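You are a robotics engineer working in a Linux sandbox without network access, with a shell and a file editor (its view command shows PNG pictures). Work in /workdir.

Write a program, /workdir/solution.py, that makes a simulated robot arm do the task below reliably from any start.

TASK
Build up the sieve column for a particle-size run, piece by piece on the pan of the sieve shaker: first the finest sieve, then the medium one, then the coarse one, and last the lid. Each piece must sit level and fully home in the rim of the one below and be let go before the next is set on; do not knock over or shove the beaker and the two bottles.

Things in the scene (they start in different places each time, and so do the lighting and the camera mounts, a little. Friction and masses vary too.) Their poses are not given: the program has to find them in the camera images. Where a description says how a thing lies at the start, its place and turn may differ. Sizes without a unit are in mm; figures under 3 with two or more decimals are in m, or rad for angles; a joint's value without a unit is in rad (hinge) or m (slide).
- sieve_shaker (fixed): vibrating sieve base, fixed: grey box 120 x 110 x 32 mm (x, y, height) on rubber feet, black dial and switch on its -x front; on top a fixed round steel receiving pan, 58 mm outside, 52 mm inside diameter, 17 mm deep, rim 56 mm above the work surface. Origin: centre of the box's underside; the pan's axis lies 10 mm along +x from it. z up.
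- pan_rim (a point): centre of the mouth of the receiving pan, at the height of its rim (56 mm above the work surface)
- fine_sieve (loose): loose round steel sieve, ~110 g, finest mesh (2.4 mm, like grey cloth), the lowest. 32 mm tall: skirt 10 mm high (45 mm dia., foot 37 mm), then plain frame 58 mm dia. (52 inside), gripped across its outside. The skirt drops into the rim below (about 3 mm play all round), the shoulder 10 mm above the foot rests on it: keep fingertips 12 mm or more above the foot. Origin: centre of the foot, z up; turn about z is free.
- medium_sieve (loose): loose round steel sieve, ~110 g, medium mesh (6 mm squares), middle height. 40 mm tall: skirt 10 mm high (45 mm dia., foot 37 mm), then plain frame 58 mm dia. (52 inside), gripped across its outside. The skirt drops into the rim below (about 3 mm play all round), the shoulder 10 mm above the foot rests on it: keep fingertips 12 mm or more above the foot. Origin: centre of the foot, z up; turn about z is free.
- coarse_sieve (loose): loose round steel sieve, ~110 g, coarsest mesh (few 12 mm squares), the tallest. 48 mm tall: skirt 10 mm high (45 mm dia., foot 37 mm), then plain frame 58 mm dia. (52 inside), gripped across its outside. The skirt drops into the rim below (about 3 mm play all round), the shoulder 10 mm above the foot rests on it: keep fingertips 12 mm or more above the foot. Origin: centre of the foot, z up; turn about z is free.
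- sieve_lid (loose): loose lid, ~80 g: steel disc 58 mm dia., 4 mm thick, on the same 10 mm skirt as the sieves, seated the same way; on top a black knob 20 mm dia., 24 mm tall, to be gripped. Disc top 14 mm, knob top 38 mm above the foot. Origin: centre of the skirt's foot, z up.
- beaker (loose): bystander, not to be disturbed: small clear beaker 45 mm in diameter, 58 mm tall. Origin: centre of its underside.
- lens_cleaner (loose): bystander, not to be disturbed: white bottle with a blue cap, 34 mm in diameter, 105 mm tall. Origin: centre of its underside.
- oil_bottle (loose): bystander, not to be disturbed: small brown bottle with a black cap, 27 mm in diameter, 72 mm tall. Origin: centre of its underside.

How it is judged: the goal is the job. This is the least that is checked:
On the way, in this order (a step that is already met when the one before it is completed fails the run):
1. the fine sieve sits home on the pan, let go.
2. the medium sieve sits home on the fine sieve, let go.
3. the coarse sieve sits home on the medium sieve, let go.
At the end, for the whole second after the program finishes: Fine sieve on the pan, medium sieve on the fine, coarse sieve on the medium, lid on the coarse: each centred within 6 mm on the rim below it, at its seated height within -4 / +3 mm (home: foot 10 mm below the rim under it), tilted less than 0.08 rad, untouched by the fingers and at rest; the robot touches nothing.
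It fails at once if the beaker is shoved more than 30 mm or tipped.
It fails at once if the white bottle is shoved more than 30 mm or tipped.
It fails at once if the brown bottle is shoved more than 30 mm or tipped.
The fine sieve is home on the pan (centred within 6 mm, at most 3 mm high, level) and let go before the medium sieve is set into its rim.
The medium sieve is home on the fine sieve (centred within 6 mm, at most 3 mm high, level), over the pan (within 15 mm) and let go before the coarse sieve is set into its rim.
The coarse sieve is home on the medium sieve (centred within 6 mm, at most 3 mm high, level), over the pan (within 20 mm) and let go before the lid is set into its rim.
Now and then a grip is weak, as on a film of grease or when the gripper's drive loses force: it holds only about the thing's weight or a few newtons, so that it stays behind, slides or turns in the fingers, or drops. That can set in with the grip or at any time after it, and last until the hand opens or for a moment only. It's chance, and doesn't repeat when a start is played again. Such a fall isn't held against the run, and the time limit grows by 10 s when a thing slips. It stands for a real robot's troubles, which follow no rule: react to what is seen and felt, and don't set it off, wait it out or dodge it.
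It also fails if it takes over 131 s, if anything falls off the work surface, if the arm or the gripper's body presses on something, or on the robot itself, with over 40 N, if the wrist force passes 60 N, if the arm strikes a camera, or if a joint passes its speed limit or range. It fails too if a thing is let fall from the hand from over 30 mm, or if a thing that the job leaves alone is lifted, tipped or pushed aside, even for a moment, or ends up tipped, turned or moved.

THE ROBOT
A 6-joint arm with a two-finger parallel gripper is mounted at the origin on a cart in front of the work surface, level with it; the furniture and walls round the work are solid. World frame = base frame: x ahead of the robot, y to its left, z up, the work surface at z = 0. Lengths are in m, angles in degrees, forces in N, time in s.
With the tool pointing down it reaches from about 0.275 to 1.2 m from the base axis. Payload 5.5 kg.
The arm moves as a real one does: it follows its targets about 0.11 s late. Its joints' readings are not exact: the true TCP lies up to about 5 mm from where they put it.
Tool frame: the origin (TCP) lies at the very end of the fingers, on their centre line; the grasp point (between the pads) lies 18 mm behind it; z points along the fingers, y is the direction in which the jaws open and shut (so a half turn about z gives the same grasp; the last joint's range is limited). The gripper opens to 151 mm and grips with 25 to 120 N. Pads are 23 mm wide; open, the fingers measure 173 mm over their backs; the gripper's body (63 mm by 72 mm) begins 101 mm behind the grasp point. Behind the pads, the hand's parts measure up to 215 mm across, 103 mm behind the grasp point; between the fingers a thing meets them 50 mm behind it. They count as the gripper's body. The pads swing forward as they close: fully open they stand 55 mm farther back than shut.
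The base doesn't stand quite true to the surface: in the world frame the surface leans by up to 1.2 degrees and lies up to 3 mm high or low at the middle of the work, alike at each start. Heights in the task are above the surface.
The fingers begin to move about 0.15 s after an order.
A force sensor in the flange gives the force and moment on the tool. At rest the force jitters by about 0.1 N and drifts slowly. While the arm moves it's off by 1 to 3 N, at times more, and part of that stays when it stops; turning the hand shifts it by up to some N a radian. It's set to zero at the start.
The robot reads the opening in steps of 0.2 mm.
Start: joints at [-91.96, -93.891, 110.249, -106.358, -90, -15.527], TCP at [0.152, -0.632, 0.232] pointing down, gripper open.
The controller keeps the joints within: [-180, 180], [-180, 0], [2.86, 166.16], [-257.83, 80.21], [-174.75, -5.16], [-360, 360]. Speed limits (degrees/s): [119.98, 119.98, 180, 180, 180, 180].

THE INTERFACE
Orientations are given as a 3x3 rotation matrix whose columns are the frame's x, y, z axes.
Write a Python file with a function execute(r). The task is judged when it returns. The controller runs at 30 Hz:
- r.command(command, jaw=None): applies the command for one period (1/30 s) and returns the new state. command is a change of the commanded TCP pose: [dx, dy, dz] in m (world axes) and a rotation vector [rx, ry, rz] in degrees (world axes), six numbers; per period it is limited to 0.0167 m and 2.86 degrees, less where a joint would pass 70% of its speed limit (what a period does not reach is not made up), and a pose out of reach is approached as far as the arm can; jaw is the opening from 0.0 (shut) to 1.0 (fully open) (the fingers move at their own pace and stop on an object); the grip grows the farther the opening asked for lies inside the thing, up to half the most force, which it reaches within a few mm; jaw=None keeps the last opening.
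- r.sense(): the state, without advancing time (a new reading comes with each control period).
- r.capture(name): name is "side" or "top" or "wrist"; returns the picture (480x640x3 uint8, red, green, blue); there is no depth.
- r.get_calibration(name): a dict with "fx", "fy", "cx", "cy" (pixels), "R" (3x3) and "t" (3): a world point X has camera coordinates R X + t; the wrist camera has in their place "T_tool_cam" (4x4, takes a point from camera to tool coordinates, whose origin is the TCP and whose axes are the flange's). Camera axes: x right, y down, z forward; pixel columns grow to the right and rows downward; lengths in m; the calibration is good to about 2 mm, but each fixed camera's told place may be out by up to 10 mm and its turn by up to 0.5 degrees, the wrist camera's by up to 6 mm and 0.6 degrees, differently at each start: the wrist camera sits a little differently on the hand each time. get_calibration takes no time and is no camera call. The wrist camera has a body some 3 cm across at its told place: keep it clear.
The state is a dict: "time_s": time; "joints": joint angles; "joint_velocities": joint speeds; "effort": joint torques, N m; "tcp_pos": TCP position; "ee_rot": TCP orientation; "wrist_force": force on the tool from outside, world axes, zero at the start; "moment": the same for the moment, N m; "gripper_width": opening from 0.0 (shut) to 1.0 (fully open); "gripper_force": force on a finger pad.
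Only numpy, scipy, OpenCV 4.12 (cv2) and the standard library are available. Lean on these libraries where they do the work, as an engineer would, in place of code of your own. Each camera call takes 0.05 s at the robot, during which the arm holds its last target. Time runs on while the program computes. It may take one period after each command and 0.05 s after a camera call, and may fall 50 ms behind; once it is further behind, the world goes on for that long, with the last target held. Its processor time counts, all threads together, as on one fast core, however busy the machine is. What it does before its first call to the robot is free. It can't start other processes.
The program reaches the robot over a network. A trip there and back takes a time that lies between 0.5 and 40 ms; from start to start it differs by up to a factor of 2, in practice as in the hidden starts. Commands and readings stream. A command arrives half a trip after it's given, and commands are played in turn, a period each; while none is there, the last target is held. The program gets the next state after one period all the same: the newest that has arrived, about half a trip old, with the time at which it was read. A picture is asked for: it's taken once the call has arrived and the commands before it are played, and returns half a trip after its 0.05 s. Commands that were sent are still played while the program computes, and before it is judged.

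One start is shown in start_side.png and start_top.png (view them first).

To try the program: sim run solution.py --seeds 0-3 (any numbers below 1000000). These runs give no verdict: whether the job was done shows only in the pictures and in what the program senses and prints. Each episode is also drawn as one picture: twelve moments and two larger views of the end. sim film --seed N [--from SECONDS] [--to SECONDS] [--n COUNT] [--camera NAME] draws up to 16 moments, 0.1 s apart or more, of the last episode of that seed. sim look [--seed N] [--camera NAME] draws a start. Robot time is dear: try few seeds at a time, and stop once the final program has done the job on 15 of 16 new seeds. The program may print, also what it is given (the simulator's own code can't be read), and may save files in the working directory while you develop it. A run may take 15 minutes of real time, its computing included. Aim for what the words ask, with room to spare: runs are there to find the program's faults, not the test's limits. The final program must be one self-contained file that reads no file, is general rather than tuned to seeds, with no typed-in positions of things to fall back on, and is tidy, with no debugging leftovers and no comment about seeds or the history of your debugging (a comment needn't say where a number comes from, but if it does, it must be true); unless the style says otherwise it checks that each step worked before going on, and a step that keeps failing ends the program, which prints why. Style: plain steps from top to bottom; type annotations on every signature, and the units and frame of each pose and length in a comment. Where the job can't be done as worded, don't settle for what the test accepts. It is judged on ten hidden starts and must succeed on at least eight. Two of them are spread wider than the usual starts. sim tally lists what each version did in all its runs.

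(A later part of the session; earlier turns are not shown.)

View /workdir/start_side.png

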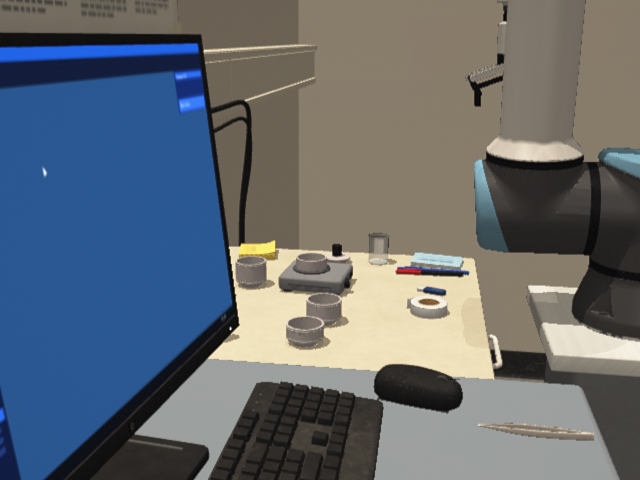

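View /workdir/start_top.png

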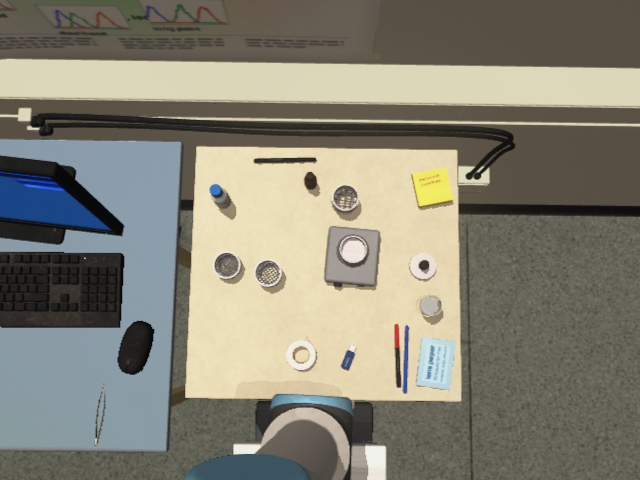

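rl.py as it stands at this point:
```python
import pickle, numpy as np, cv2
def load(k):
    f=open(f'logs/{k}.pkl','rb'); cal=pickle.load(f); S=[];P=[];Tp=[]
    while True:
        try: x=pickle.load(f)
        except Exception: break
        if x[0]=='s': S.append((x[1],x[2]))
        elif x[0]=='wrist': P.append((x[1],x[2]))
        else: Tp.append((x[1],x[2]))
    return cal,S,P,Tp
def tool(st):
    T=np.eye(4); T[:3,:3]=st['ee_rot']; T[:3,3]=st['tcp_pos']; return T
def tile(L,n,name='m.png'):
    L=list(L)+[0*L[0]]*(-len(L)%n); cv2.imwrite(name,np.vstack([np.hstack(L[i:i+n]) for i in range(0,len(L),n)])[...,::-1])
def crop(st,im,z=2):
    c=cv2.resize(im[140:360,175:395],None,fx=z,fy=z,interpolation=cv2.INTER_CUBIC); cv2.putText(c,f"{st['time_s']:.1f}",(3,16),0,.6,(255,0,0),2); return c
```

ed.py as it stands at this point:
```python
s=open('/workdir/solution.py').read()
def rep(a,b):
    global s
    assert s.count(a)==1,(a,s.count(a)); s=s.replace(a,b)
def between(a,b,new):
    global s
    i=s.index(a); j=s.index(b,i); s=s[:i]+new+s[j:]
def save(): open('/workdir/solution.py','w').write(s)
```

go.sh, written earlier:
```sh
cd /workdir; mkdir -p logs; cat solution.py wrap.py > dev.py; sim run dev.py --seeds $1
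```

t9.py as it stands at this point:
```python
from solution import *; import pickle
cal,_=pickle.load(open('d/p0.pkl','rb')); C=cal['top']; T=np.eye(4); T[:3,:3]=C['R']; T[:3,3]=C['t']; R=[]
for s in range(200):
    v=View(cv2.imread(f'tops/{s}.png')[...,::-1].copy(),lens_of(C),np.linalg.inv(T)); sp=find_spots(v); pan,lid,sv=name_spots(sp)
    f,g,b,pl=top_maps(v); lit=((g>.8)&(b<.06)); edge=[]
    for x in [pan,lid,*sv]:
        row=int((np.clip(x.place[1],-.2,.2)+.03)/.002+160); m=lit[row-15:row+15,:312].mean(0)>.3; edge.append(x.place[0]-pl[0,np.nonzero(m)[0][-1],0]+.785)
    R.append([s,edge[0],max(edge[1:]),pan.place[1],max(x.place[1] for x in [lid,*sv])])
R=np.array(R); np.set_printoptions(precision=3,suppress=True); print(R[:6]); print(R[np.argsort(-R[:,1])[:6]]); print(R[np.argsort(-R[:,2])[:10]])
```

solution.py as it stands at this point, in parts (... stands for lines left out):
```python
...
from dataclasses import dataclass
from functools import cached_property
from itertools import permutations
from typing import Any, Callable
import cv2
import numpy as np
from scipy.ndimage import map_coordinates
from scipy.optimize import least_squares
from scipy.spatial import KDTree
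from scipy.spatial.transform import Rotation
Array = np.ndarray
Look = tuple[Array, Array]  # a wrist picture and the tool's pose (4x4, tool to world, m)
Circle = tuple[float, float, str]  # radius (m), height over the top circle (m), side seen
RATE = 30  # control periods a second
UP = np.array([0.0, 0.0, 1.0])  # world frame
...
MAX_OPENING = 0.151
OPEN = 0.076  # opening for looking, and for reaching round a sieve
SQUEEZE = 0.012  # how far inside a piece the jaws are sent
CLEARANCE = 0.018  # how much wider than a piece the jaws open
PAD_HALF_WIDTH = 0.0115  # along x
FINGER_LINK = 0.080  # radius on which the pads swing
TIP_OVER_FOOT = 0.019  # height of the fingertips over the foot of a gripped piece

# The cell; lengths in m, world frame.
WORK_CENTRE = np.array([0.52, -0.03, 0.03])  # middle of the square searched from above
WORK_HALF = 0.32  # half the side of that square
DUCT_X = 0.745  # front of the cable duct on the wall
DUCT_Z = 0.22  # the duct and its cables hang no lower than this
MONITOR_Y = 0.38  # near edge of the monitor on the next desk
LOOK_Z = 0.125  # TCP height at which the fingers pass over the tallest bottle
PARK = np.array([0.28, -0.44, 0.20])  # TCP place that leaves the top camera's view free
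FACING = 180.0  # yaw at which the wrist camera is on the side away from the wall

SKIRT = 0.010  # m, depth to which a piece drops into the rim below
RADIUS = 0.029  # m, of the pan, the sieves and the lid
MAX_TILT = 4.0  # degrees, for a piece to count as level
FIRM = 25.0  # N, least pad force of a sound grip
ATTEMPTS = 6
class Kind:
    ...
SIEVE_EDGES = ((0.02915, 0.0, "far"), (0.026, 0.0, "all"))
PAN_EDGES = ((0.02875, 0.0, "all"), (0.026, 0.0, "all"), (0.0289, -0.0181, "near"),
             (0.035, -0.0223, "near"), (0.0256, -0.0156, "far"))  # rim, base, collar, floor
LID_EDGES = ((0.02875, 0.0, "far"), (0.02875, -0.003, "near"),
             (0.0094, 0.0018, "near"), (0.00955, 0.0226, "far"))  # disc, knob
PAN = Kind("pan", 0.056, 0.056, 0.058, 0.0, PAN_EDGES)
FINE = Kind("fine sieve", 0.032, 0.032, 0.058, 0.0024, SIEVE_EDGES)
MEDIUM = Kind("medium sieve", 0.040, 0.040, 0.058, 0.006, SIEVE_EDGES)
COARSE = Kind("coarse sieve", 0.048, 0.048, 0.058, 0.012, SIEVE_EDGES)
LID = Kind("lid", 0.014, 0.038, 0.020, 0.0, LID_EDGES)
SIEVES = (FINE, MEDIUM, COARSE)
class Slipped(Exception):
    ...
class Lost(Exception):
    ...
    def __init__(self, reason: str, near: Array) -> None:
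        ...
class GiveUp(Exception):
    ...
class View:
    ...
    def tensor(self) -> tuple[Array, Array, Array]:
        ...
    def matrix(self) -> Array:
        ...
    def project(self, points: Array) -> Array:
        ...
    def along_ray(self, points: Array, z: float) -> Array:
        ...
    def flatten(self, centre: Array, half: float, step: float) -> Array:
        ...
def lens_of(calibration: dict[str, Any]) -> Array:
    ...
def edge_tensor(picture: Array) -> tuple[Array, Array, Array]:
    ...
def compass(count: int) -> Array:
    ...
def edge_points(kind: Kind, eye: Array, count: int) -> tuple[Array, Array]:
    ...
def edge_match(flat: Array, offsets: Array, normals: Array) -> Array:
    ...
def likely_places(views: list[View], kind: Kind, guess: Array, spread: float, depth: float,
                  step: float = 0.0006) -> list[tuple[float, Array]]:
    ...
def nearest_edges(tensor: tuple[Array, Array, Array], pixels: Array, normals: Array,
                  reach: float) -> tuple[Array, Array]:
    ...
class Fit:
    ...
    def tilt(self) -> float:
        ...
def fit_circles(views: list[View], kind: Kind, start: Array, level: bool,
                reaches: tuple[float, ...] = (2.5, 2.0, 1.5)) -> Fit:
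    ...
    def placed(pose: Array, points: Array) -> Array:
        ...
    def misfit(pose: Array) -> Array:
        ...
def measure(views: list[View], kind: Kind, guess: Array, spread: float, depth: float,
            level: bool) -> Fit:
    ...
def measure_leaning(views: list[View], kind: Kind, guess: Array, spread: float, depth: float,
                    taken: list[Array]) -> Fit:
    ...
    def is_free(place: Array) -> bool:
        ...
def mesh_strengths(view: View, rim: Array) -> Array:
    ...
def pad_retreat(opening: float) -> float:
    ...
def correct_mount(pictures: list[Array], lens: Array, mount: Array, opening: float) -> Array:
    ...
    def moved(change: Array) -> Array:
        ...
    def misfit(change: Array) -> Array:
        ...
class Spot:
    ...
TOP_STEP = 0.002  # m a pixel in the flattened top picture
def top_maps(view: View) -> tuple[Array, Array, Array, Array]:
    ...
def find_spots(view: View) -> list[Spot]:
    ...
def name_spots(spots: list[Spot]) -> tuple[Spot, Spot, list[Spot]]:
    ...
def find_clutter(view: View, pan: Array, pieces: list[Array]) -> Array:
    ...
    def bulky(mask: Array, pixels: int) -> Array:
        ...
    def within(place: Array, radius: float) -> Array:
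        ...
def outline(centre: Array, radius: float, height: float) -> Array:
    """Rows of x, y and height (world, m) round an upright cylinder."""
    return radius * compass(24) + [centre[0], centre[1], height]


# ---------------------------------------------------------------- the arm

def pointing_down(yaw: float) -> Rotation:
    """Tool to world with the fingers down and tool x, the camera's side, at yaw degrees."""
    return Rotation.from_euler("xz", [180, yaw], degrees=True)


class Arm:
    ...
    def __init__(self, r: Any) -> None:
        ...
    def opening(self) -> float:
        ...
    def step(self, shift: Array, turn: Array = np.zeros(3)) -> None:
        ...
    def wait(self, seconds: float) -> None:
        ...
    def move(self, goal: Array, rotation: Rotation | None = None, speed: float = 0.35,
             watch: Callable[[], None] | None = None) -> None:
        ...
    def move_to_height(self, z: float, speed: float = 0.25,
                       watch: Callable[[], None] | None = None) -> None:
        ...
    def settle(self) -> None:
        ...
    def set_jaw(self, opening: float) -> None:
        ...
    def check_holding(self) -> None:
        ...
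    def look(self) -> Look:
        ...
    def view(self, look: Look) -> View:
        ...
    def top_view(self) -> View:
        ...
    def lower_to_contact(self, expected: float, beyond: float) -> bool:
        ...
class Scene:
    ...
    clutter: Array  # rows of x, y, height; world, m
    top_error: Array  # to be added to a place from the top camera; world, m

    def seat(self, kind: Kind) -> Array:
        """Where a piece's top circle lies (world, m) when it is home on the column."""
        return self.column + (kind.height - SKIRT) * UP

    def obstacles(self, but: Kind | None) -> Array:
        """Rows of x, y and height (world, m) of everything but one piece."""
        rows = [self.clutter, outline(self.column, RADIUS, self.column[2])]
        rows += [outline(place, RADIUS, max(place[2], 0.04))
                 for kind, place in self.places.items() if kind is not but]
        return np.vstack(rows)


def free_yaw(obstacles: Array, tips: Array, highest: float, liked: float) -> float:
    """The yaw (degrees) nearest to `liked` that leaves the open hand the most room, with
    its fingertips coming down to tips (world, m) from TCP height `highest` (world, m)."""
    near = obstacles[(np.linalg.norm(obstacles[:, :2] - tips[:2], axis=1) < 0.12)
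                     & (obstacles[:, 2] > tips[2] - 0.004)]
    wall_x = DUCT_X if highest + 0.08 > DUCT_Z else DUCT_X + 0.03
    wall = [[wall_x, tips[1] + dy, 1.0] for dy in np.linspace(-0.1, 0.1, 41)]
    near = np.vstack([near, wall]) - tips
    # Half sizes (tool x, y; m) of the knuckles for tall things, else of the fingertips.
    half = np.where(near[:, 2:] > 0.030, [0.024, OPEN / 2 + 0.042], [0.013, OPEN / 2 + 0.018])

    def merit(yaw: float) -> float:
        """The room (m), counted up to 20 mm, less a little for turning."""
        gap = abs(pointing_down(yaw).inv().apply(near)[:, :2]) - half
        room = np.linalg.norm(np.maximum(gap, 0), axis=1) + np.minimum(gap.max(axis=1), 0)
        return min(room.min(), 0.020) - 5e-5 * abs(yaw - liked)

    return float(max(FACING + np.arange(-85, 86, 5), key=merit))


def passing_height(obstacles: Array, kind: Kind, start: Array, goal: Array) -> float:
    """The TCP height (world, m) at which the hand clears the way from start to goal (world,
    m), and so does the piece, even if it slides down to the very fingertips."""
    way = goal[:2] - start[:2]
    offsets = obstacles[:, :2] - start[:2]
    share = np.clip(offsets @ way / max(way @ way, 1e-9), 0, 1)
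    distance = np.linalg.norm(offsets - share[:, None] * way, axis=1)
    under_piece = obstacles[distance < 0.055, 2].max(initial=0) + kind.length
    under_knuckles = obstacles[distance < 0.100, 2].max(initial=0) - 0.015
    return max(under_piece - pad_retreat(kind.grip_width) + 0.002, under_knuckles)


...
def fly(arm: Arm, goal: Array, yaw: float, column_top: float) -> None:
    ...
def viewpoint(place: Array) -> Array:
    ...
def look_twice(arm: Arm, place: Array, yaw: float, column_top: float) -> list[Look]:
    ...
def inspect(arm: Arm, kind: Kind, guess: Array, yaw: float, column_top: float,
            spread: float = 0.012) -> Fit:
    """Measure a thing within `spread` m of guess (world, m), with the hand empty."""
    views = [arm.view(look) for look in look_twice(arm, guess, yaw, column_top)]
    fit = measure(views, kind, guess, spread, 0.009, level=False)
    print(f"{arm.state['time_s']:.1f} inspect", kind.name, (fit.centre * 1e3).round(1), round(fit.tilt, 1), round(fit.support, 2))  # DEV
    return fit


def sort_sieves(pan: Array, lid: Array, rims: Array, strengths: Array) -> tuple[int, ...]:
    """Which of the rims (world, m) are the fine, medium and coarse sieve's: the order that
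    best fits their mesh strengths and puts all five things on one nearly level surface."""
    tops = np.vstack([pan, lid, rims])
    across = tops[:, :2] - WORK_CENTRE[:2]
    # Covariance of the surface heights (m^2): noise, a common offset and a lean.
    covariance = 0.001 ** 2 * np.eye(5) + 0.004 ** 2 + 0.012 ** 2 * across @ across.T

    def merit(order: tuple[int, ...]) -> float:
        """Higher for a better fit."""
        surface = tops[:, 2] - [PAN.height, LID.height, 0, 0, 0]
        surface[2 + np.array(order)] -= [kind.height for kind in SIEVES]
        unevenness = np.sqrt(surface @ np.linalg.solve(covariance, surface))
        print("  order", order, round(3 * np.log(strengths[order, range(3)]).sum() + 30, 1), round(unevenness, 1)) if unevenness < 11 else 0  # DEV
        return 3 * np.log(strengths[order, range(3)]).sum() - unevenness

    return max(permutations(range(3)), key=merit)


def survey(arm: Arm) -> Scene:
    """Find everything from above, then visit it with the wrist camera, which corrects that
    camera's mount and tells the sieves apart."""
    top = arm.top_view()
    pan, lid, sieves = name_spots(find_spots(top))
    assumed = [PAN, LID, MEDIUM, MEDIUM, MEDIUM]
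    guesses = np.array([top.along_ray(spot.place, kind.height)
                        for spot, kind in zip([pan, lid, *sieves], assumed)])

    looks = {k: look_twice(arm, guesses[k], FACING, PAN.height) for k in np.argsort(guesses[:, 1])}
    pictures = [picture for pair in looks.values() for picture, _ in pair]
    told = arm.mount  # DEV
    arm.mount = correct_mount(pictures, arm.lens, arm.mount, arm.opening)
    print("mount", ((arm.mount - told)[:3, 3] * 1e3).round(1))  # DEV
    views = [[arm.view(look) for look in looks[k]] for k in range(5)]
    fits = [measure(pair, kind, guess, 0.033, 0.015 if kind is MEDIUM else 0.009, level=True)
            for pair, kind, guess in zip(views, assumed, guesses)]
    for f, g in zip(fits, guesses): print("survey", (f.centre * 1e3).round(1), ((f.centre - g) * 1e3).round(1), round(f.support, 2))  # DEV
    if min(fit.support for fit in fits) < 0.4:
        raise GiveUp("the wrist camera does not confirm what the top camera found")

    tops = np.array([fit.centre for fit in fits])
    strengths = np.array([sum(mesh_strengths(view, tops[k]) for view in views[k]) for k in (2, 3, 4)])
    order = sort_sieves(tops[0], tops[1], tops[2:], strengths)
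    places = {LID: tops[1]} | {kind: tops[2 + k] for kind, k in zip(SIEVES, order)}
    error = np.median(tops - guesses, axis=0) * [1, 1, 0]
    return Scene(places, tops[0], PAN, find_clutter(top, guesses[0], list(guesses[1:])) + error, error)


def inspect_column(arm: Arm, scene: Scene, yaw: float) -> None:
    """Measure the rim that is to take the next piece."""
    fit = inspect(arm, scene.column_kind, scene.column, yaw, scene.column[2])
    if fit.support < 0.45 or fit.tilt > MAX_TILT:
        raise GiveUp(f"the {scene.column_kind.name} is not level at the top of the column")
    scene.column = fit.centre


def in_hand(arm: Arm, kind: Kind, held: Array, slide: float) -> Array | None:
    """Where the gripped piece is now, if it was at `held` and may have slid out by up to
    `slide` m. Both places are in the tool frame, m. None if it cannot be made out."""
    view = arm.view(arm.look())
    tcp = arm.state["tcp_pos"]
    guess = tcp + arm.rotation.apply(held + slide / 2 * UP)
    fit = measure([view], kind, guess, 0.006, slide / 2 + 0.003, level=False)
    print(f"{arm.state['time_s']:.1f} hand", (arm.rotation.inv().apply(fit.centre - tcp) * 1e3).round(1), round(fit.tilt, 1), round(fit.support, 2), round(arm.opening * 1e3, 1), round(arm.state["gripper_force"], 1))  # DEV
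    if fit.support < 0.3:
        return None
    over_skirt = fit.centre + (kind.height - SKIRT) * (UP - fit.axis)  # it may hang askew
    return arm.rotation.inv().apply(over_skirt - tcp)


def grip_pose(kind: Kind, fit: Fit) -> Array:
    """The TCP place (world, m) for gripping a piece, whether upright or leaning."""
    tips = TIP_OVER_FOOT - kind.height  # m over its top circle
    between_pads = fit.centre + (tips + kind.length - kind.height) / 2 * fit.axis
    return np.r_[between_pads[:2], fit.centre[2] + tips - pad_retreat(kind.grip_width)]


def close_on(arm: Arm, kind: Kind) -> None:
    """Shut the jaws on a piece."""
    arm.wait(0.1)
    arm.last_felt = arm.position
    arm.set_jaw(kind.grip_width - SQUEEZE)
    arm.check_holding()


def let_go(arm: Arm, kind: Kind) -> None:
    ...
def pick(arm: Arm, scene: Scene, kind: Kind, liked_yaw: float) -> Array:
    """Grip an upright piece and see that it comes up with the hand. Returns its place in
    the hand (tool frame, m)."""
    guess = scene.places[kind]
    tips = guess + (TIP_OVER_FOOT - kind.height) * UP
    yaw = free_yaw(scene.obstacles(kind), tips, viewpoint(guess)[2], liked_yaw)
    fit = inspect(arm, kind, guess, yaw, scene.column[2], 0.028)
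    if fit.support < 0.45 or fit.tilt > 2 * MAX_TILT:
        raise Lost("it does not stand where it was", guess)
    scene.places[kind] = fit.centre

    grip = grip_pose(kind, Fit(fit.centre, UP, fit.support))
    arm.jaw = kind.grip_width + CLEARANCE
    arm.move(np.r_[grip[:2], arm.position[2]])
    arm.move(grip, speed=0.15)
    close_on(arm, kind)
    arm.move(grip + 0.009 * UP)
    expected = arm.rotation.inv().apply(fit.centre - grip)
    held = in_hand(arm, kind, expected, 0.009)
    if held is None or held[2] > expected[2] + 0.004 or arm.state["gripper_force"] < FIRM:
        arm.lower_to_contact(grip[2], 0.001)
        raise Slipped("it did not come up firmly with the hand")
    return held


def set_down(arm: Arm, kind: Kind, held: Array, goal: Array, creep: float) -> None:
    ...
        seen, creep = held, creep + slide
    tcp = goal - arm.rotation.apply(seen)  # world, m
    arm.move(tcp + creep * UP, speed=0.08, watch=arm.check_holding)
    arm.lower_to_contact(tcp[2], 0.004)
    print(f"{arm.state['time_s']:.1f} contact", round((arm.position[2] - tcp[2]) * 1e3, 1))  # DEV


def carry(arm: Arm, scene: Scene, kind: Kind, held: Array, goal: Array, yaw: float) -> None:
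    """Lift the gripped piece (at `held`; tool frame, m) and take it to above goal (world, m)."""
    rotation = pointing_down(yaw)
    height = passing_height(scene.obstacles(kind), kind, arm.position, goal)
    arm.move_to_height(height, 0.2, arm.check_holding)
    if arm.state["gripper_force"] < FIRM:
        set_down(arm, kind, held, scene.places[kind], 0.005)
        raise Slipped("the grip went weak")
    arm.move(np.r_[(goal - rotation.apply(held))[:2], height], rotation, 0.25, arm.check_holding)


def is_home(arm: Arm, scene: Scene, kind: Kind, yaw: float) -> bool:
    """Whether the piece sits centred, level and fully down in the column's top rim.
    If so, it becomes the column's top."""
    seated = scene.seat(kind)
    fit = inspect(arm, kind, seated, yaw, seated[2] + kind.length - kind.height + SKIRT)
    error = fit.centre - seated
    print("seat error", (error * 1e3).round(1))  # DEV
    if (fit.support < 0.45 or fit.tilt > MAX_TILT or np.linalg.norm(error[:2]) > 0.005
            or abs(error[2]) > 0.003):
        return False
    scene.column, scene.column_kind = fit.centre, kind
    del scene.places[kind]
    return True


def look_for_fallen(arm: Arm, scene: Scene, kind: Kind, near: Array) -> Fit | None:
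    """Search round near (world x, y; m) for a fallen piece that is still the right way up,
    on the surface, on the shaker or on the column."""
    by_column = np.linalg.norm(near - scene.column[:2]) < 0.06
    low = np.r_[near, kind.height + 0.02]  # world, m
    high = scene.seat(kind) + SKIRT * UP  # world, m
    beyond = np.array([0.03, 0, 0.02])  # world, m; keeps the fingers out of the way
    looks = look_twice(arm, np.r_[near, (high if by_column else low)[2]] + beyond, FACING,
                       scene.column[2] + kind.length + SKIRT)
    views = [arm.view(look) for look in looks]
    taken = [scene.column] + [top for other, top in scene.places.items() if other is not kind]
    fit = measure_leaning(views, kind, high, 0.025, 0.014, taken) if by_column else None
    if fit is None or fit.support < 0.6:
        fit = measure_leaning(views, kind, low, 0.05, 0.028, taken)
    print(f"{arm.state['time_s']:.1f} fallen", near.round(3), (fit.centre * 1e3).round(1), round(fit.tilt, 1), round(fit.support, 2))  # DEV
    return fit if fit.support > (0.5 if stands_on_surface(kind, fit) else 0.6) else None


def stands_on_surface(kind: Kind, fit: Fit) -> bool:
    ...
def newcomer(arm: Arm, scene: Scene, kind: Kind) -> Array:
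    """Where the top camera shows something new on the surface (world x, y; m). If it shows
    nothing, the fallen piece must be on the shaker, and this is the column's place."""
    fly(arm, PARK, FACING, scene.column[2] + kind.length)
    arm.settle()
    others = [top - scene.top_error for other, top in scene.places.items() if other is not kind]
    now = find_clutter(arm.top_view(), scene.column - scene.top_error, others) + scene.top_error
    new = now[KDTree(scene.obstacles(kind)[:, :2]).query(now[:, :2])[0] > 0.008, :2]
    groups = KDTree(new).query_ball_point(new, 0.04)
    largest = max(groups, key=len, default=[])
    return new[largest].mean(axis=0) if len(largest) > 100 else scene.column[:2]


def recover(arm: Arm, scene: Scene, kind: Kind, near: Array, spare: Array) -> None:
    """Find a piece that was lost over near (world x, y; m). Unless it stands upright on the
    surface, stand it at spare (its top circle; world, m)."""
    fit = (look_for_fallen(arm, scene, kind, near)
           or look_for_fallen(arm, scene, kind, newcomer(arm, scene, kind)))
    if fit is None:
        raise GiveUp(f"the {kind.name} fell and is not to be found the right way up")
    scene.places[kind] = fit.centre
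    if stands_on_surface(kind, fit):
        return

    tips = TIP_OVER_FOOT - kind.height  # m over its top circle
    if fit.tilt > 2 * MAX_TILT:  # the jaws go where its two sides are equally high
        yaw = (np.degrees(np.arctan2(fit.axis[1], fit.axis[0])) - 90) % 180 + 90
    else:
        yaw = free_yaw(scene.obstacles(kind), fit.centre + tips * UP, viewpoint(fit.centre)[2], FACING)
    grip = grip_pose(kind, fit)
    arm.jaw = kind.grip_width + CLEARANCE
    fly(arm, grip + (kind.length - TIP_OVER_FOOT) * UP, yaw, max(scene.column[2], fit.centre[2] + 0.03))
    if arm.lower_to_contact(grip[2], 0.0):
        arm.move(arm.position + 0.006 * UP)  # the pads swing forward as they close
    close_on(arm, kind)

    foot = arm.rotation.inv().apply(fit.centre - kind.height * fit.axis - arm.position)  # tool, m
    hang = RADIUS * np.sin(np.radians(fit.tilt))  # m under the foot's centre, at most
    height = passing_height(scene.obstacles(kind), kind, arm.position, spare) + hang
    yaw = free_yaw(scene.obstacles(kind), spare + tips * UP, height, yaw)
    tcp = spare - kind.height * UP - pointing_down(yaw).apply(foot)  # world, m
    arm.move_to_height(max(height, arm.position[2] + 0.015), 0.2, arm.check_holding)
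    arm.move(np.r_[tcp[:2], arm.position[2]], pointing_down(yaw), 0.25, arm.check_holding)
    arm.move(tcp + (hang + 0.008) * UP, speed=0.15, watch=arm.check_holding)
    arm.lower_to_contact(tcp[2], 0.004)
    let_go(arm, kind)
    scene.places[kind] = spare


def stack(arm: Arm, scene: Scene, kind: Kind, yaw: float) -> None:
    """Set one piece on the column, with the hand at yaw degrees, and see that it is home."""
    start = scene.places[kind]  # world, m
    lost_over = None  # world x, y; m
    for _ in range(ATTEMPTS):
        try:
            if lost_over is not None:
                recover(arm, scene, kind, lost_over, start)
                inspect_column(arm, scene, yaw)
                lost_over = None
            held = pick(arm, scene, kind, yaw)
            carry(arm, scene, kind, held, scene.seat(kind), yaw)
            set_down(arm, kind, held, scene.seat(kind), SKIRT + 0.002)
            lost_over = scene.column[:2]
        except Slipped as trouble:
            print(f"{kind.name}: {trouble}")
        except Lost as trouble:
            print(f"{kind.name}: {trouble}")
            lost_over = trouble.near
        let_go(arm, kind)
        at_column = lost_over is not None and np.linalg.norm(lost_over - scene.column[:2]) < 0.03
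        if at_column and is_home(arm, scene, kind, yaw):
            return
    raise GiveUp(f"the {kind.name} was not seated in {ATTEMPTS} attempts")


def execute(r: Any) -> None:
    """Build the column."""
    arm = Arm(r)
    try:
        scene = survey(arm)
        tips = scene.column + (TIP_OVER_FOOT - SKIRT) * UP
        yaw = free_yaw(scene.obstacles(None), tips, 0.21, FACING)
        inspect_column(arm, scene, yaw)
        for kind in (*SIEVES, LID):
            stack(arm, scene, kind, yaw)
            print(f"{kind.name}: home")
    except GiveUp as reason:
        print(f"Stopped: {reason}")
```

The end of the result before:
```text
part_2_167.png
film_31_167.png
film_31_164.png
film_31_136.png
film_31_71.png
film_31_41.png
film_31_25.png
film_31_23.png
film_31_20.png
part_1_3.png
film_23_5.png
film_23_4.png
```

```bash
cd /workdir; python3 -c "
from rl import *
np.set_printoptions(precision=3,suppress=True)
cal,ims=pickle.load(open('d/p0.pkl','rb'))
def ray(n,u,v):
    c=cal[n];R=c['R'];return -R.T@c['t'],R.T@np.array([(u-c['cx'])/c['fx'],(v-c['cy'])/c['fy'],1])
for row,ss in ((119.5,[(208,112),(220,108),(232,104)]),(125.7,[(214,130.5),(226,124.5),(238,118)])):
    o,a=ray('top',300,row);_,b=ray('top',440,row);n=np.cross(a,b)
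    for s in ss:
        p,d=ray('side',*s);print(p+d*((o-p)@n)/(d@n))
# hand geometry from seed 0 side view
c,S,P,T=load(23606)
for s,j in S:
    if 70.3<s['time_s']<72.0: print(round(s['time_s'],2),round(s['gripper_width']*151,1),round(s['gripper_force'],1),(s['tcp_pos']*1e3).round(1))
" | awk 'NR<7||NR%3==0'; sim film --seed 164 --from 31.5 --to 31.6 --n 1 --camera top;  sim film --seed 20 --from 18 --to 22 --n 2 --camera side
```

View /workdir/pics/film_31_164.png

```text
[ 0.743 -0.068  0.303]
[ 0.743 -0.142  0.301]
[ 0.744 -0.225  0.3  ]
[ 0.743 -0.099  0.265]
[ 0.743 -0.175  0.266]
[ 0.742 -0.26   0.267]
70.38 19.0 8.4 [505.2 -65.5  52.8]
70.48 10.2 0.0 [505.3 -65.6  68.6]
70.58 8.0 0.0 [505.4 -65.7  86.5]
70.68 8.0 0.0 [506.1 -66.   96.9]
70.78 21.0 0.0 [505.7 -65.8  98.1]
70.88 36.7 0.0 [505.5 -65.7  98.1]
70.98 38.1 0.0 [505.4 -65.6  98. ]
71.08 38.1 0.0 [505.4 -65.6  98. ]
71.18 38.1 0.0 [505.1 -65.5 100. ]
71.28 38.1 0.0 [505.  -65.5 109.5]
71.38 38.1 0.0 [505.4 -65.6 123.8]
71.48 38.1 0.0 [505.8 -65.8 134.8]
71.58 38.1 0.0 [505.5 -65.7 139.9]
71.68 50.9 0.0 [505.1 -65.5 150.6]
71.78 67.1 0.0 [505.2 -65.6 168.9]
71.88 75.9 0.0 [505.6 -65.7 189.2]
71.98 75.9 0.0 [505.8 -65.8 204.6]
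picture: /workdir/pics/part_3_164.png
picture: /workdir/pics/part_4_20.png
```

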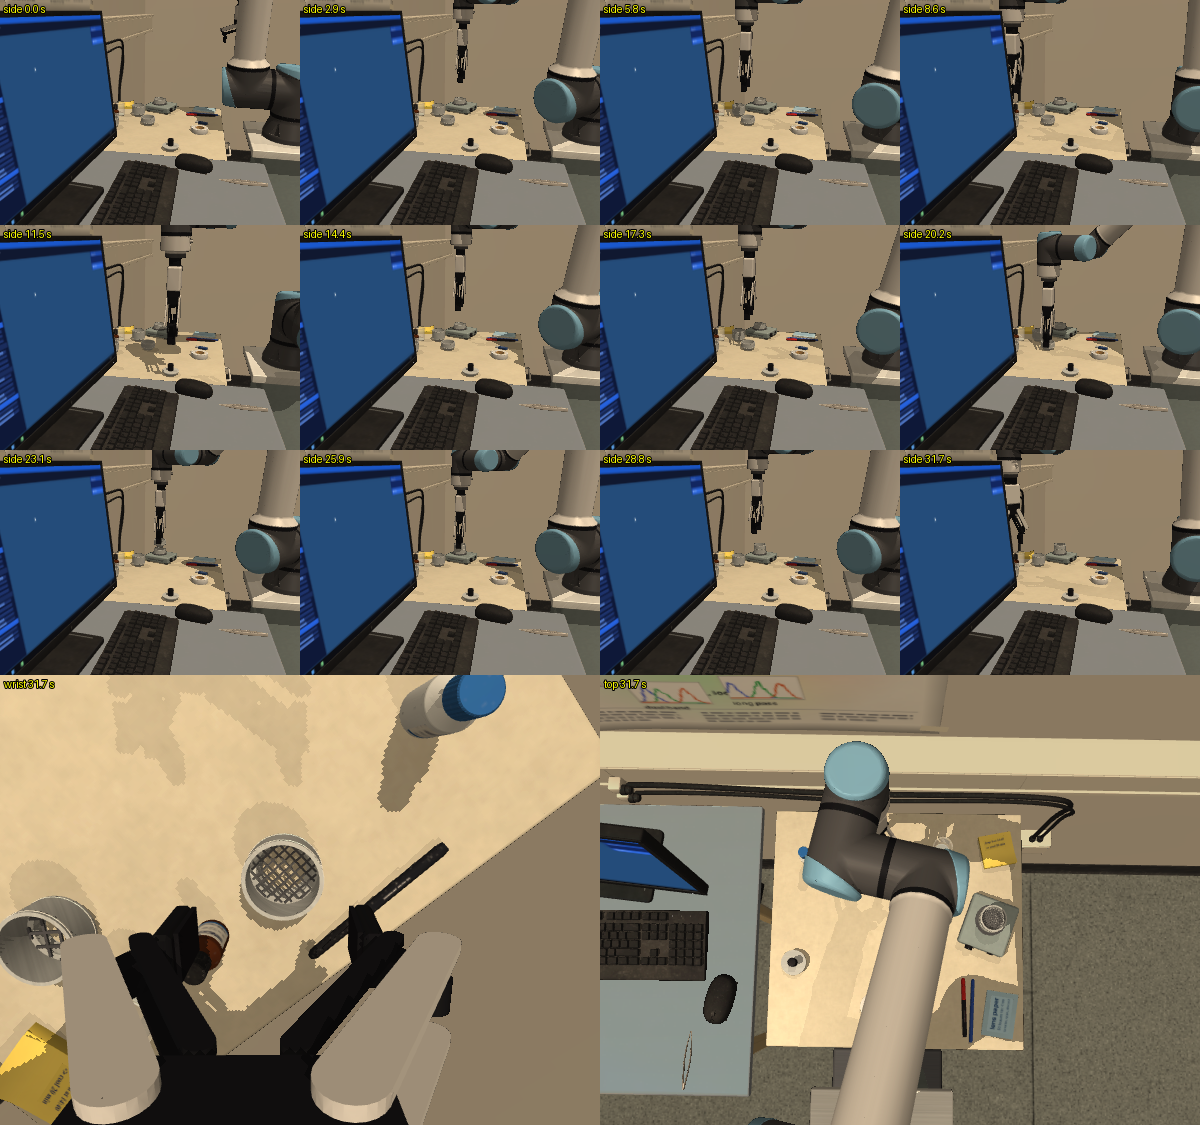

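```bash
cd /workdir; python3 - <<'E'
from ed import *
between("DUCT_X =","MONITOR_Y",'''DUCT_X = 0.738  # front of the cable duct on the wall and of the cables along it
DUCT_Z = (0.25, 0.42)  # heights between which they lie
DUCT_GAP = 0.010  # room left to them
''')
between("def pointing_down","class Arm",'''def pointing(yaw: float, lean: float = 0.0) -> Rotation:
    """Tool to world with the fingers down and tool x, the camera's side, at yaw degrees.
    The hand leans to that side by `lean` degrees, about the line on which the jaws close."""
    return Rotation.from_euler("xyz", [180, lean, yaw], degrees=True)


''')
between("def free_yaw","def passing_height",'''def hand_shape() -> Array:
    """Points on the outside of the open hand and the wrist; tool frame, m."""
    behind = np.arange(0.05, 0.255, 0.01)
    half_x = np.interp(behind, [0.10, 0.12], [0.024, 0.032])  # finger links, then the body
    half_y = np.interp(behind, [0.10, 0.14], [OPEN / 2 + 0.042, 0.037])
    corners = [np.column_stack([x * half_x, y * half_y, -behind]) for x in (-1, 1) for y in (-1, 1)]
    return np.vstack(corners + [0.056 * compass(24) - back * UP for back in (0.25, 0.32, 0.39)])


HAND_SHAPE = hand_shape()


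def duct_room(rotation: Rotation, tcp: Array, highest: float) -> float:
    """The room (m) beyond DUCT_GAP that the hand leaves to the duct and cables as its TCP
    rises from tcp to height `highest` (world, m)."""
    points = rotation.apply(HAND_SHAPE)
    level = (points[:, 2] + max(highest, tcp[2]) > DUCT_Z[0]) & (points[:, 2] + tcp[2] < DUCT_Z[1])
    return float(DUCT_X - DUCT_GAP - tcp[0] - points[level, 0].max())


def plan_hand(obstacles: Array, tips: Array, highest: float, liked_yaw: float,
              least_lean: float = 0.0, turns: Array = YAWS) -> tuple[float, float]:
    """The yaw, one of turns, and the lean (degrees) that leave the open hand the most room as
    its fingertips come down to tips (world, m) from TCP height `highest` (world, m)."""
    near = obstacles[(np.linalg.norm(obstacles[:, :2] - tips[:2], axis=1) < 0.12)
                     & (obstacles[:, 2] > tips[2] - 0.004)] - tips
    tall = near[:, 2:] > 0.030  # these meet the finger links, the others only the fingertips
    half = np.where(tall, [0.024, OPEN / 2 + 0.042], [0.013, OPEN / 2 + 0.018])  # tool x, y; m
    options = []
    for yaw in turns:
        lean = next((lean for lean in np.arange(least_lean, 21.0, 2.0)
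                     if duct_room(pointing(yaw, lean), tips, highest) >= 0), None)
        if lean is not None:
            gap = abs(pointing(yaw, lean).inv().apply(near)[:, :2]) - half
            room = np.linalg.norm(np.maximum(gap, 0), axis=1) + np.minimum(gap.max(axis=1), 0)
            merit = room.min(initial=0.020) - 5e-5 * abs(yaw - liked_yaw) - 2e-4 * lean
            options.append((merit, float(yaw), float(lean)))
    if not options:
        raise GiveUp("the hand cannot get there without touching the duct on the wall")
    print("plan", np.round(max(options), 4))  # DEV
    return max(options)[1:]


def distance_to_way(points: Array, start: Array, goal: Array) -> Array:
    """Level distances (m) of points from the straight way from start to goal (world, m)."""
    way = goal[:2] - start[:2]
    offsets = points[..., :2] - start[:2]
    share = np.clip(offsets @ way / max(way @ way, 1e-9), 0, 1)
    return np.linalg.norm(offsets - share[..., None] * way, axis=-1)


''')
between("    way = goal[:2] - start[:2]\n    offsets = obstacles","    under_piece","    distance = distance_to_way(obstacles, start, goal)\n")
rep("\nSKIRT =","YAWS = FACING + np.arange(-85.0, 86.0, 5.0)  # degrees, to choose from\nTURN_Z = 0.145  # TCP height with a piece over the bottles and the finger links under the duct\n\nSKIRT =")
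between("def fly","def sort_sieves",'''def fly(arm: Arm, goal: Array, rotation: Rotation, column: Array) -> None:
    """Take the empty hand to goal (TCP; world, m) and rotation (tool to world), over the
    bottles and over the column, whose highest point is `column` (world, m)."""
    height = LOOK_Z
    if distance_to_way(column, arm.position, goal) < 0.12:
        height = max(height, column[2] + 0.02)
    if arm.position[2] < height - 0.002:
        arm.move_to_height(height)
    height = max(height, goal[2])
    above = np.r_[goal[:2], height]
    above[0] += min(duct_room(rotation, above, max(height, arm.position[2])), 0)
    arm.move(above, rotation)
    if np.linalg.norm(goal - above) > 0.001:
        arm.move(goal)


def look_twice(arm: Arm, place: Array, yaw: float, column: Array) -> list[Look]:
    """Look at place (world, m) from its two sides, with the hand empty and at yaw degrees.
    column is the column's highest point (world, m)."""
    middle = np.array([place[0], min(place[1], MONITOR_Y - 0.15), max(place[2] + 0.05, LOOK_Z)])
    if distance_to_way(column, middle, middle) < 0.15:
        middle[2] = max(middle[2], column[2] + 0.02)
    middle[0] += min(duct_room(pointing(yaw), middle, middle[2]), 0)  # TCP; world, m
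    aside = np.array([0, np.copysign(0.03, arm.position[1] - place[1]), 0])  # world, m
    arm.jaw = OPEN
    fly(arm, middle + aside, pointing(yaw), column)
    first = arm.look()
    arm.move(middle - aside)
    return [first, arm.look()]


def inspect(arm: Arm, kind: Kind, guess: Array, yaw: float, column: Array,
            spread: float = 0.012) -> Fit:
    """Measure a thing within `spread` m of guess (world, m); yaw and column as in look_twice."""
    views = [arm.view(look) for look in look_twice(arm, guess, yaw, column)]
    fit = measure(views, kind, guess, spread, 0.009, level=False)
    print(f"{arm.state['time_s']:.1f} inspect", kind.name, (fit.centre * 1e3).round(1), round(fit.tilt, 1), round(fit.support, 2))  # DEV
    return fit


''')
rep("FACING, PAN.height) for k","FACING, guesses[0]) for k")
rep("scene.column, yaw, scene.column[2])","scene.column, yaw, scene.column)")
rep("guess = tcp + arm.rotation.apply(held + slide / 2 * UP)","guess = tcp + arm.rotation.apply(held) - slide / 2 * UP")
between("def grip_pose","def close_on",'''def grip_place(kind: Kind, centre: Array, axis: Array, rotation: Rotation) -> Array:
    """The TCP place (world, m) for gripping a piece with its top circle at centre (world, m)
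    and its axis along `axis`, with the hand at rotation (tool to world)."""
    along = rotation.apply(UP)  # the fingers' direction; world
    tips = TIP_OVER_FOOT - kind.height + PAD_HALF_WIDTH * np.linalg.norm(along[:2])  # m over centre
    between_pads = centre + (tips + kind.length - kind.height) / 2 * axis
    to_tips = (centre[2] + tips - between_pads[2]) / along[2]  # m
    return between_pads + (to_tips + pad_retreat(kind.grip_width)) * along


''')
between("def pick","    close_on(arm, kind)\n    arm.move(grip + 0.009",'''def pick(arm: Arm, scene: Scene, kind: Kind, yaw: float, lean: float) -> Array:
    """Grip an upright piece with the hand at yaw and lean (degrees), and see that it comes up
    with the hand. Returns its place in the hand (tool frame, m)."""
    fit = inspect(arm, kind, scene.places[kind], yaw, scene.column, 0.028)
    if fit.support < 0.45 or fit.tilt > 2 * MAX_TILT:
        raise Lost("it does not stand where it was", scene.places[kind])
    scene.places[kind] = fit.centre

    grip = grip_place(kind, fit.centre, UP, pointing(yaw, lean))
    arm.jaw = kind.grip_width + CLEARANCE
    arm.move(np.r_[grip[:2], min(arm.position[2], TURN_Z)], pointing(yaw, lean))
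    arm.move(grip, speed=0.15)
''')
between("def carry","def is_home",'''def lift(arm: Arm, height: float, lean: float) -> None:
    """Raise a gripped piece to TCP height `height` (world, m). Close to the wall the hand,
    which leans by `lean` degrees, is first turned so that it passes the duct."""
    if height > TURN_Z and duct_room(arm.rotation, arm.position, height) < 0:
        arm.move_to_height(TURN_Z, 0.2, arm.check_holding)
        arm.move(arm.position, pointing(FACING, lean), watch=arm.check_holding)
    arm.move_to_height(height, 0.2, arm.check_holding)


def carry(arm: Arm, scene: Scene, kind: Kind, held: Array, yaw: float, lean: float) -> None:
    """Take the gripped piece (at `held`; tool frame, m) to above the column, ending with the
    hand at yaw and lean (degrees)."""
    before = arm.rotation
    lift(arm, passing_height(scene.obstacles(kind), kind, arm.position, scene.column), lean)
    if arm.state["gripper_force"] < FIRM and arm.rotation.approx_equal(before, atol=0.01):
        set_down(arm, kind, held, scene.places[kind], 0.005)
        raise Slipped("the grip went weak")
    over = scene.column - pointing(yaw, lean).apply(held)  # TCP; world, m
    arm.move(np.r_[over[:2], arm.position[2]], pointing(yaw, lean), 0.25, arm.check_holding)


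''')
rep("yaw, seated[2] + kind.length - kind.height + SKIRT)","yaw, scene.peak(kind))")
rep('''    def obstacles(self''','''    def peak(self, kind: Kind) -> Array:
        """The column's highest point (world, m) if a piece has stuck on it."""
        return self.column + kind.length * UP

    def obstacles(self''')
rep('''FACING,
                       scene.column[2] + kind.length + SKIRT)''','''FACING,
                       scene.peak(kind))''')
rep("fly(arm, PARK, FACING, scene.column[2] + kind.length)","fly(arm, PARK, pointing(FACING), scene.peak(kind))")
between("    tips = TIP_OVER_FOOT - kind.height  # m over its top circle\n    if fit.tilt","    if arm.lower_to_contact(grip[2], 0.0)",'''    obstacles = scene.obstacles(kind)
    to_tips = (TIP_OVER_FOOT - kind.height) * UP  # from its top circle; world, m
    turns = YAWS
    if fit.tilt > 2 * MAX_TILT:  # the jaws go where its two sides are equally high
        turns = np.array([(np.degrees(np.arctan2(fit.axis[1], fit.axis[0])) - 90) % 180 + 90])
    spare_yaw, lean = plan_hand(obstacles, spare + to_tips, TURN_Z, FACING)
    yaw, lean = plan_hand(obstacles, fit.centre + to_tips, max(TURN_Z, fit.centre[2] + 0.05),
                          spare_yaw, lean, turns)
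    grip = grip_place(kind, fit.centre, fit.axis, pointing(yaw, lean))
    arm.jaw = kind.grip_width + CLEARANCE
    fly(arm, grip + (kind.length - TIP_OVER_FOOT) * UP, pointing(yaw, lean), scene.peak(kind))
''')
between("    height = passing_height(scene.obstacles(kind), kind, arm.position, spare) + hang","    arm.move(tcp + (hang",'''    height = max(passing_height(obstacles, kind, grip, spare) + hang, grip[2] + 0.015)
    lift(arm, height, lean)
    tcp = spare - kind.height * UP - pointing(spare_yaw, lean).apply(foot)  # world, m
    if height > TURN_Z and duct_room(pointing(spare_yaw, lean), tcp, height) < 0:
        arm.move(np.r_[tcp[:2], height], pointing(FACING, lean), 0.25, arm.check_holding)
        height = TURN_Z
        arm.move_to_height(height, 0.15, arm.check_holding)
    arm.move(np.r_[tcp[:2], height], pointing(spare_yaw, lean), 0.25, arm.check_holding)
''')
rep('''yaw: float) -> None:
    """Set one piece on the column, with the hand at yaw degrees, and see that it is home."""''','''yaw: float, least_lean: float) -> None:
    """Set one piece on the column and see that it is home. Over the column the hand is at yaw
    and leans by at least least_lean (degrees)."""''')
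rep('''            held = pick(arm, scene, kind, yaw)
            carry(arm, scene, kind, held, scene.seat(kind), yaw)
''','''            tips = scene.places[kind] + (TIP_OVER_FOOT - kind.height) * UP  # world, m
            pick_yaw, lean = plan_hand(scene.obstacles(kind), tips, TURN_Z, yaw, least_lean)
            held = pick(arm, scene, kind, pick_yaw, lean)
            carry(arm, scene, kind, held, yaw, lean)
''')
rep("        yaw = free_yaw(scene.obstacles(None), tips, 0.21, FACING)\n","        yaw, lean = plan_hand(scene.obstacles(None), tips, 0.21, FACING)\n")
rep("        tips = scene.column + (TIP_OVER_FOOT - SKIRT) * UP\n","        tips = scene.column + (TIP_OVER_FOOT - SKIRT) * UP  # world, m\n")
rep("stack(arm, scene, kind, yaw)\n","stack(arm, scene, kind, yaw, lean)\n")
save()
E
grep -n "pointing_down\|viewpoint\|free_yaw\|grip_pose" solution.py
cat > t11.py <<'E'
import solution as S; from solution import *; import pickle,time
S.print=lambda *a:L.append(a[1])
cal,_=pickle.load(open('d/p0.pkl','rb')); C=cal['top']; T=np.eye(4); T[:3,:3]=C['R']; T[:3,3]=C['t']; R=[]
np.set_printoptions(precision=3,suppress=True)
for s in range(200):
    v=View(cv2.imread(f'tops/{s}.png')[...,::-1].copy(),lens_of(C),np.linalg.inv(T)); sp=find_spots(v); pan,lid,sv=name_spots(sp)
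    f,g,b,pl=top_maps(v); lit=((g>.8)&(b<.06)); m=lit[145:175,:312].mean(0)>.3; e=np.array([.782-pl[0,np.nonzero(m)[0][-1],0],0,0])
    P=[v.along_ray(x.place,h) for x,h in zip([pan,lid,*sv],[.056,.014,.04,.04,.04])]
    sc=Scene({k:p+e for k,p in zip((LID,*SIEVES),P[1:])},P[0]+e,PAN,find_clutter(v,P[0],P[1:])+e,e); L=[]
    t=time.process_time(); yaw,lean=plan_hand(sc.obstacles(None),sc.column+.009*UP,.21,180); R.append([s,-1,sc.column[0],*L[-1]]); dt=time.process_time()-t
    for i,(k,p) in enumerate(sc.places.items()):
        plan_hand(sc.obstacles(k),np.r_[p[:2],.017],TURN_Z,yaw,lean); R.append([s,i,p[0],*L[-1]])
R=np.array(R); print(dt); print(R[np.argsort(R[:,3])[:14]]); print(R[np.argsort(-R[:,5])[:12]]); print((R[:,5]>0).sum(), R[(R[:,1]<0)&((R[:,5]>0)|(R[:,4]!=180))])
E
python3 t11.py
```

```text
0.003232050000001152
[[ 59.      2.      0.69   -0.007 215.     16.   ]
 [ 38.      2.      0.686  -0.005 210.     10.   ]
 [167.      3.      0.702  -0.004 150.     20.   ]
 [152.      2.      0.45   -0.003 115.      0.   ]
 [ 76.      1.      0.696  -0.002 160.     10.   ]
 [ 40.      2.      0.692  -0.002 140.     20.   ]
 [ 25.      3.      0.69    0.001 140.     20.   ]
 [129.      0.      0.426   0.001 210.      0.   ]
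 [ 61.      0.      0.704   0.001 205.     18.   ]
 [119.      2.      0.674   0.001 210.      4.   ]
 [ 97.      1.      0.688   0.001 220.     18.   ]
 [ 94.      3.      0.37    0.002 265.      0.   ]
 [111.      1.      0.515   0.002 255.      0.   ]
 [154.      0.      0.611   0.003 235.      0.   ]]
[[167.      3.      0.702  -0.004 150.     20.   ]
 [118.      3.      0.686   0.006 135.     20.   ]
 [125.      0.      0.692   0.014 220.     20.   ]
 [ 87.      2.      0.686   0.009 225.     20.   ]
 [ 25.      3.      0.69    0.001 140.     20.   ]
 [ 40.      2.      0.692  -0.002 140.     20.   ]
 [ 95.      3.      0.682   0.014 230.     20.   ]
 [164.      2.      0.698   0.009 150.     18.   ]
 [162.      3.      0.694   0.014 215.     18.   ]
 [ 97.      1.      0.688   0.001 220.     18.   ]
 [ 61.      0.      0.704   0.001 205.     18.   ]
 [ 62.      3.      0.684   0.009 225.     18.   ]]
61 [[ 30.     -1.      0.633   0.02  185.      0.   ]
 [ 95.     -1.      0.618   0.02  185.      0.   ]
 [109.     -1.      0.671   0.019 195.      0.   ]
 [118.     -1.      0.647   0.02  185.      0.   ]
 [175.     -1.      0.632   0.019 190.      0.   ]]
```

```bash
cd /workdir; python3 - <<'E'
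from ed import *
between("TURN_Z = 0.145","\nSKIRT =","")
import ed
ed.s=ed.s.replace("TURN_Z","LOOK_Z")
rep("LOOK_Z = 0.125  # TCP height at which the fingers pass over the tallest bottle","LOOK_Z = 0.125  # TCP height with the fingers over the bottles and their links under the duct")
save()
E
sed -i 's/TURN_Z/LOOK_Z/' t11.py; python3 t11.py
cat > sum.sh <<'E'
grep -v "survey\|order\|hand \[\|contact\|seat err\|mount\|inspect\|drawn\|sieve: home\|printed\|plan.* 0\. *\]" $1; echo tilt; grep "inspect" $1 | awk '{print $(NF-1),$NF}' | sort -n | tail -3; echo support; grep "inspect" $1 | awk '{print $NF}' | sort -n | head -3; grep "contact" $1 | awk '{printf $3" "}'; echo; grep "seat err" $1 | tr -d '[]' | awk '{d=sqrt($3*$3+$4*$4); if(d>m)m=d; z=$5<0?-$5:$5; if(z>k)k=z} END{print "max xy",m,"max z",k}'
E
bash go.sh 167,164,25,59,38,152 > r2.txt; bash sum.sh r2.txt
```

```text
0.0037534299999997245
[[152.      2.      0.45   -0.003 115.      0.   ]
 [ 40.      2.      0.692   0.    140.     12.   ]
 [129.      0.      0.426   0.001 210.      0.   ]
 [ 94.      3.      0.37    0.002 265.      0.   ]
 [ 25.      3.      0.69    0.002 130.     14.   ]
 [111.      1.      0.515   0.002 255.      0.   ]
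 [167.      3.      0.702   0.003 140.     18.   ]
 [154.      0.      0.611   0.003 235.      0.   ]
 [ 97.      1.      0.688   0.004 225.     12.   ]
 [117.      0.      0.556   0.004 180.      0.   ]
 [136.      2.      0.489   0.005 115.      0.   ]
 [ 76.      1.      0.696   0.005 150.     10.   ]
 [ 64.      2.      0.65    0.005 215.      0.   ]
 [ 59.      2.      0.69    0.006 125.     16.   ]]
[[167.      3.      0.702   0.003 140.     18.   ]
 [ 38.      2.      0.686   0.008 110.     18.   ]
 [ 61.      0.      0.704   0.014 220.     18.   ]
 [ 59.      2.      0.69    0.006 125.     16.   ]
 [ 87.      2.      0.686   0.014 240.     14.   ]
 [164.      2.      0.698   0.011 145.     14.   ]
 [125.      0.      0.692   0.015 225.     14.   ]
 [ 25.      3.      0.69    0.002 130.     14.   ]
 [ 97.      1.      0.688   0.004 225.     12.   ]
 [118.      3.      0.686   0.015 125.     12.   ]
 [ 40.      2.      0.692   0.    140.     12.   ]
 [ 76.      1.      0.696   0.005 150.     10.   ]]
52 [[ 30.     -1.      0.633   0.02  185.      0.   ]
 [ 95.     -1.      0.618   0.02  185.      0.   ]
 [109.     -1.      0.671   0.019 195.      0.   ]
 [118.     -1.      0.647   0.02  185.      0.   ]
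 [175.     -1.      0.632   0.019 190.      0.   ]]
seed 167: ran (79.57 s, 4.08 s of it while the program computed)
  peaks (forces smoothed over 0.04 s; joint_speed as a share of its limit): {'wrist_N': 16.26, 'joint_speed': 0.52}
    log 59487
    fine sieve: it did not come up firmly with the hand
    plan [  0.001 140.     16.   ]
    lid: home
seed 164: ran (74.46 s, 3.35 s of it while the program computed)
  peaks (forces smoothed over 0.04 s; joint_speed as a share of its limit): {'wrist_N': 16.97, 'joint_speed': 0.53}
    log 38749
    plan [  0.0109 145.      12.    ]
    lid: home
seed 25: ran (69.38 s, 3.31 s of it while the program computed)
  peaks (forces smoothed over 0.04 s; joint_speed as a share of its limit): {'wrist_N': 17.66, 'joint_speed': 0.54}
    log 56807
    plan [  0.0027 130.      12.    ]
    lid: home
seed 59: ran (76.44 s, 3.51 s of it while the program computed)
  peaks (forces smoothed over 0.04 s; joint_speed as a share of its limit): {'wrist_N': 18.51, 'joint_speed': 0.48}
    log 14247
    plan [  0.0089 230.      12.    ]
    lid: home
seed 38: ran (72.19 s, 3.7 s of it while the program computed)
  peaks (forces smoothed over 0.04 s; joint_speed as a share of its limit): {'wrist_N': 17.33, 'joint_speed': 0.53}
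    log 38909
    plan [  0.0074 235.      12.    ]
    lid: home
seed 152: ran (71.38 s, 3.49 s of it while the program computed)
  peaks (forces smoothed over 0.04 s; joint_speed as a share of its limit): {'wrist_N': 16.62, 'joint_speed': 0.49}
    log 99831
    plan [  0.0194 175.       2.    ]
    lid: home
6 run
tilt
1.9 0.94
1.9 0.96
2.6 0.93
support
0.74
0.75
0.76
0.2 0.5 -0.1 -1.8 3.4 -4.1 -0.4 -1.6 -0.4 -0.0 -0.3 -2.1 -0.2 -0.2 -0.3 -2.7 -0.1 -0.6 -0.2 -2.5 0.4 -0.1 -0.2 -2.7 
max xy 1.23693 max z 0.8
```

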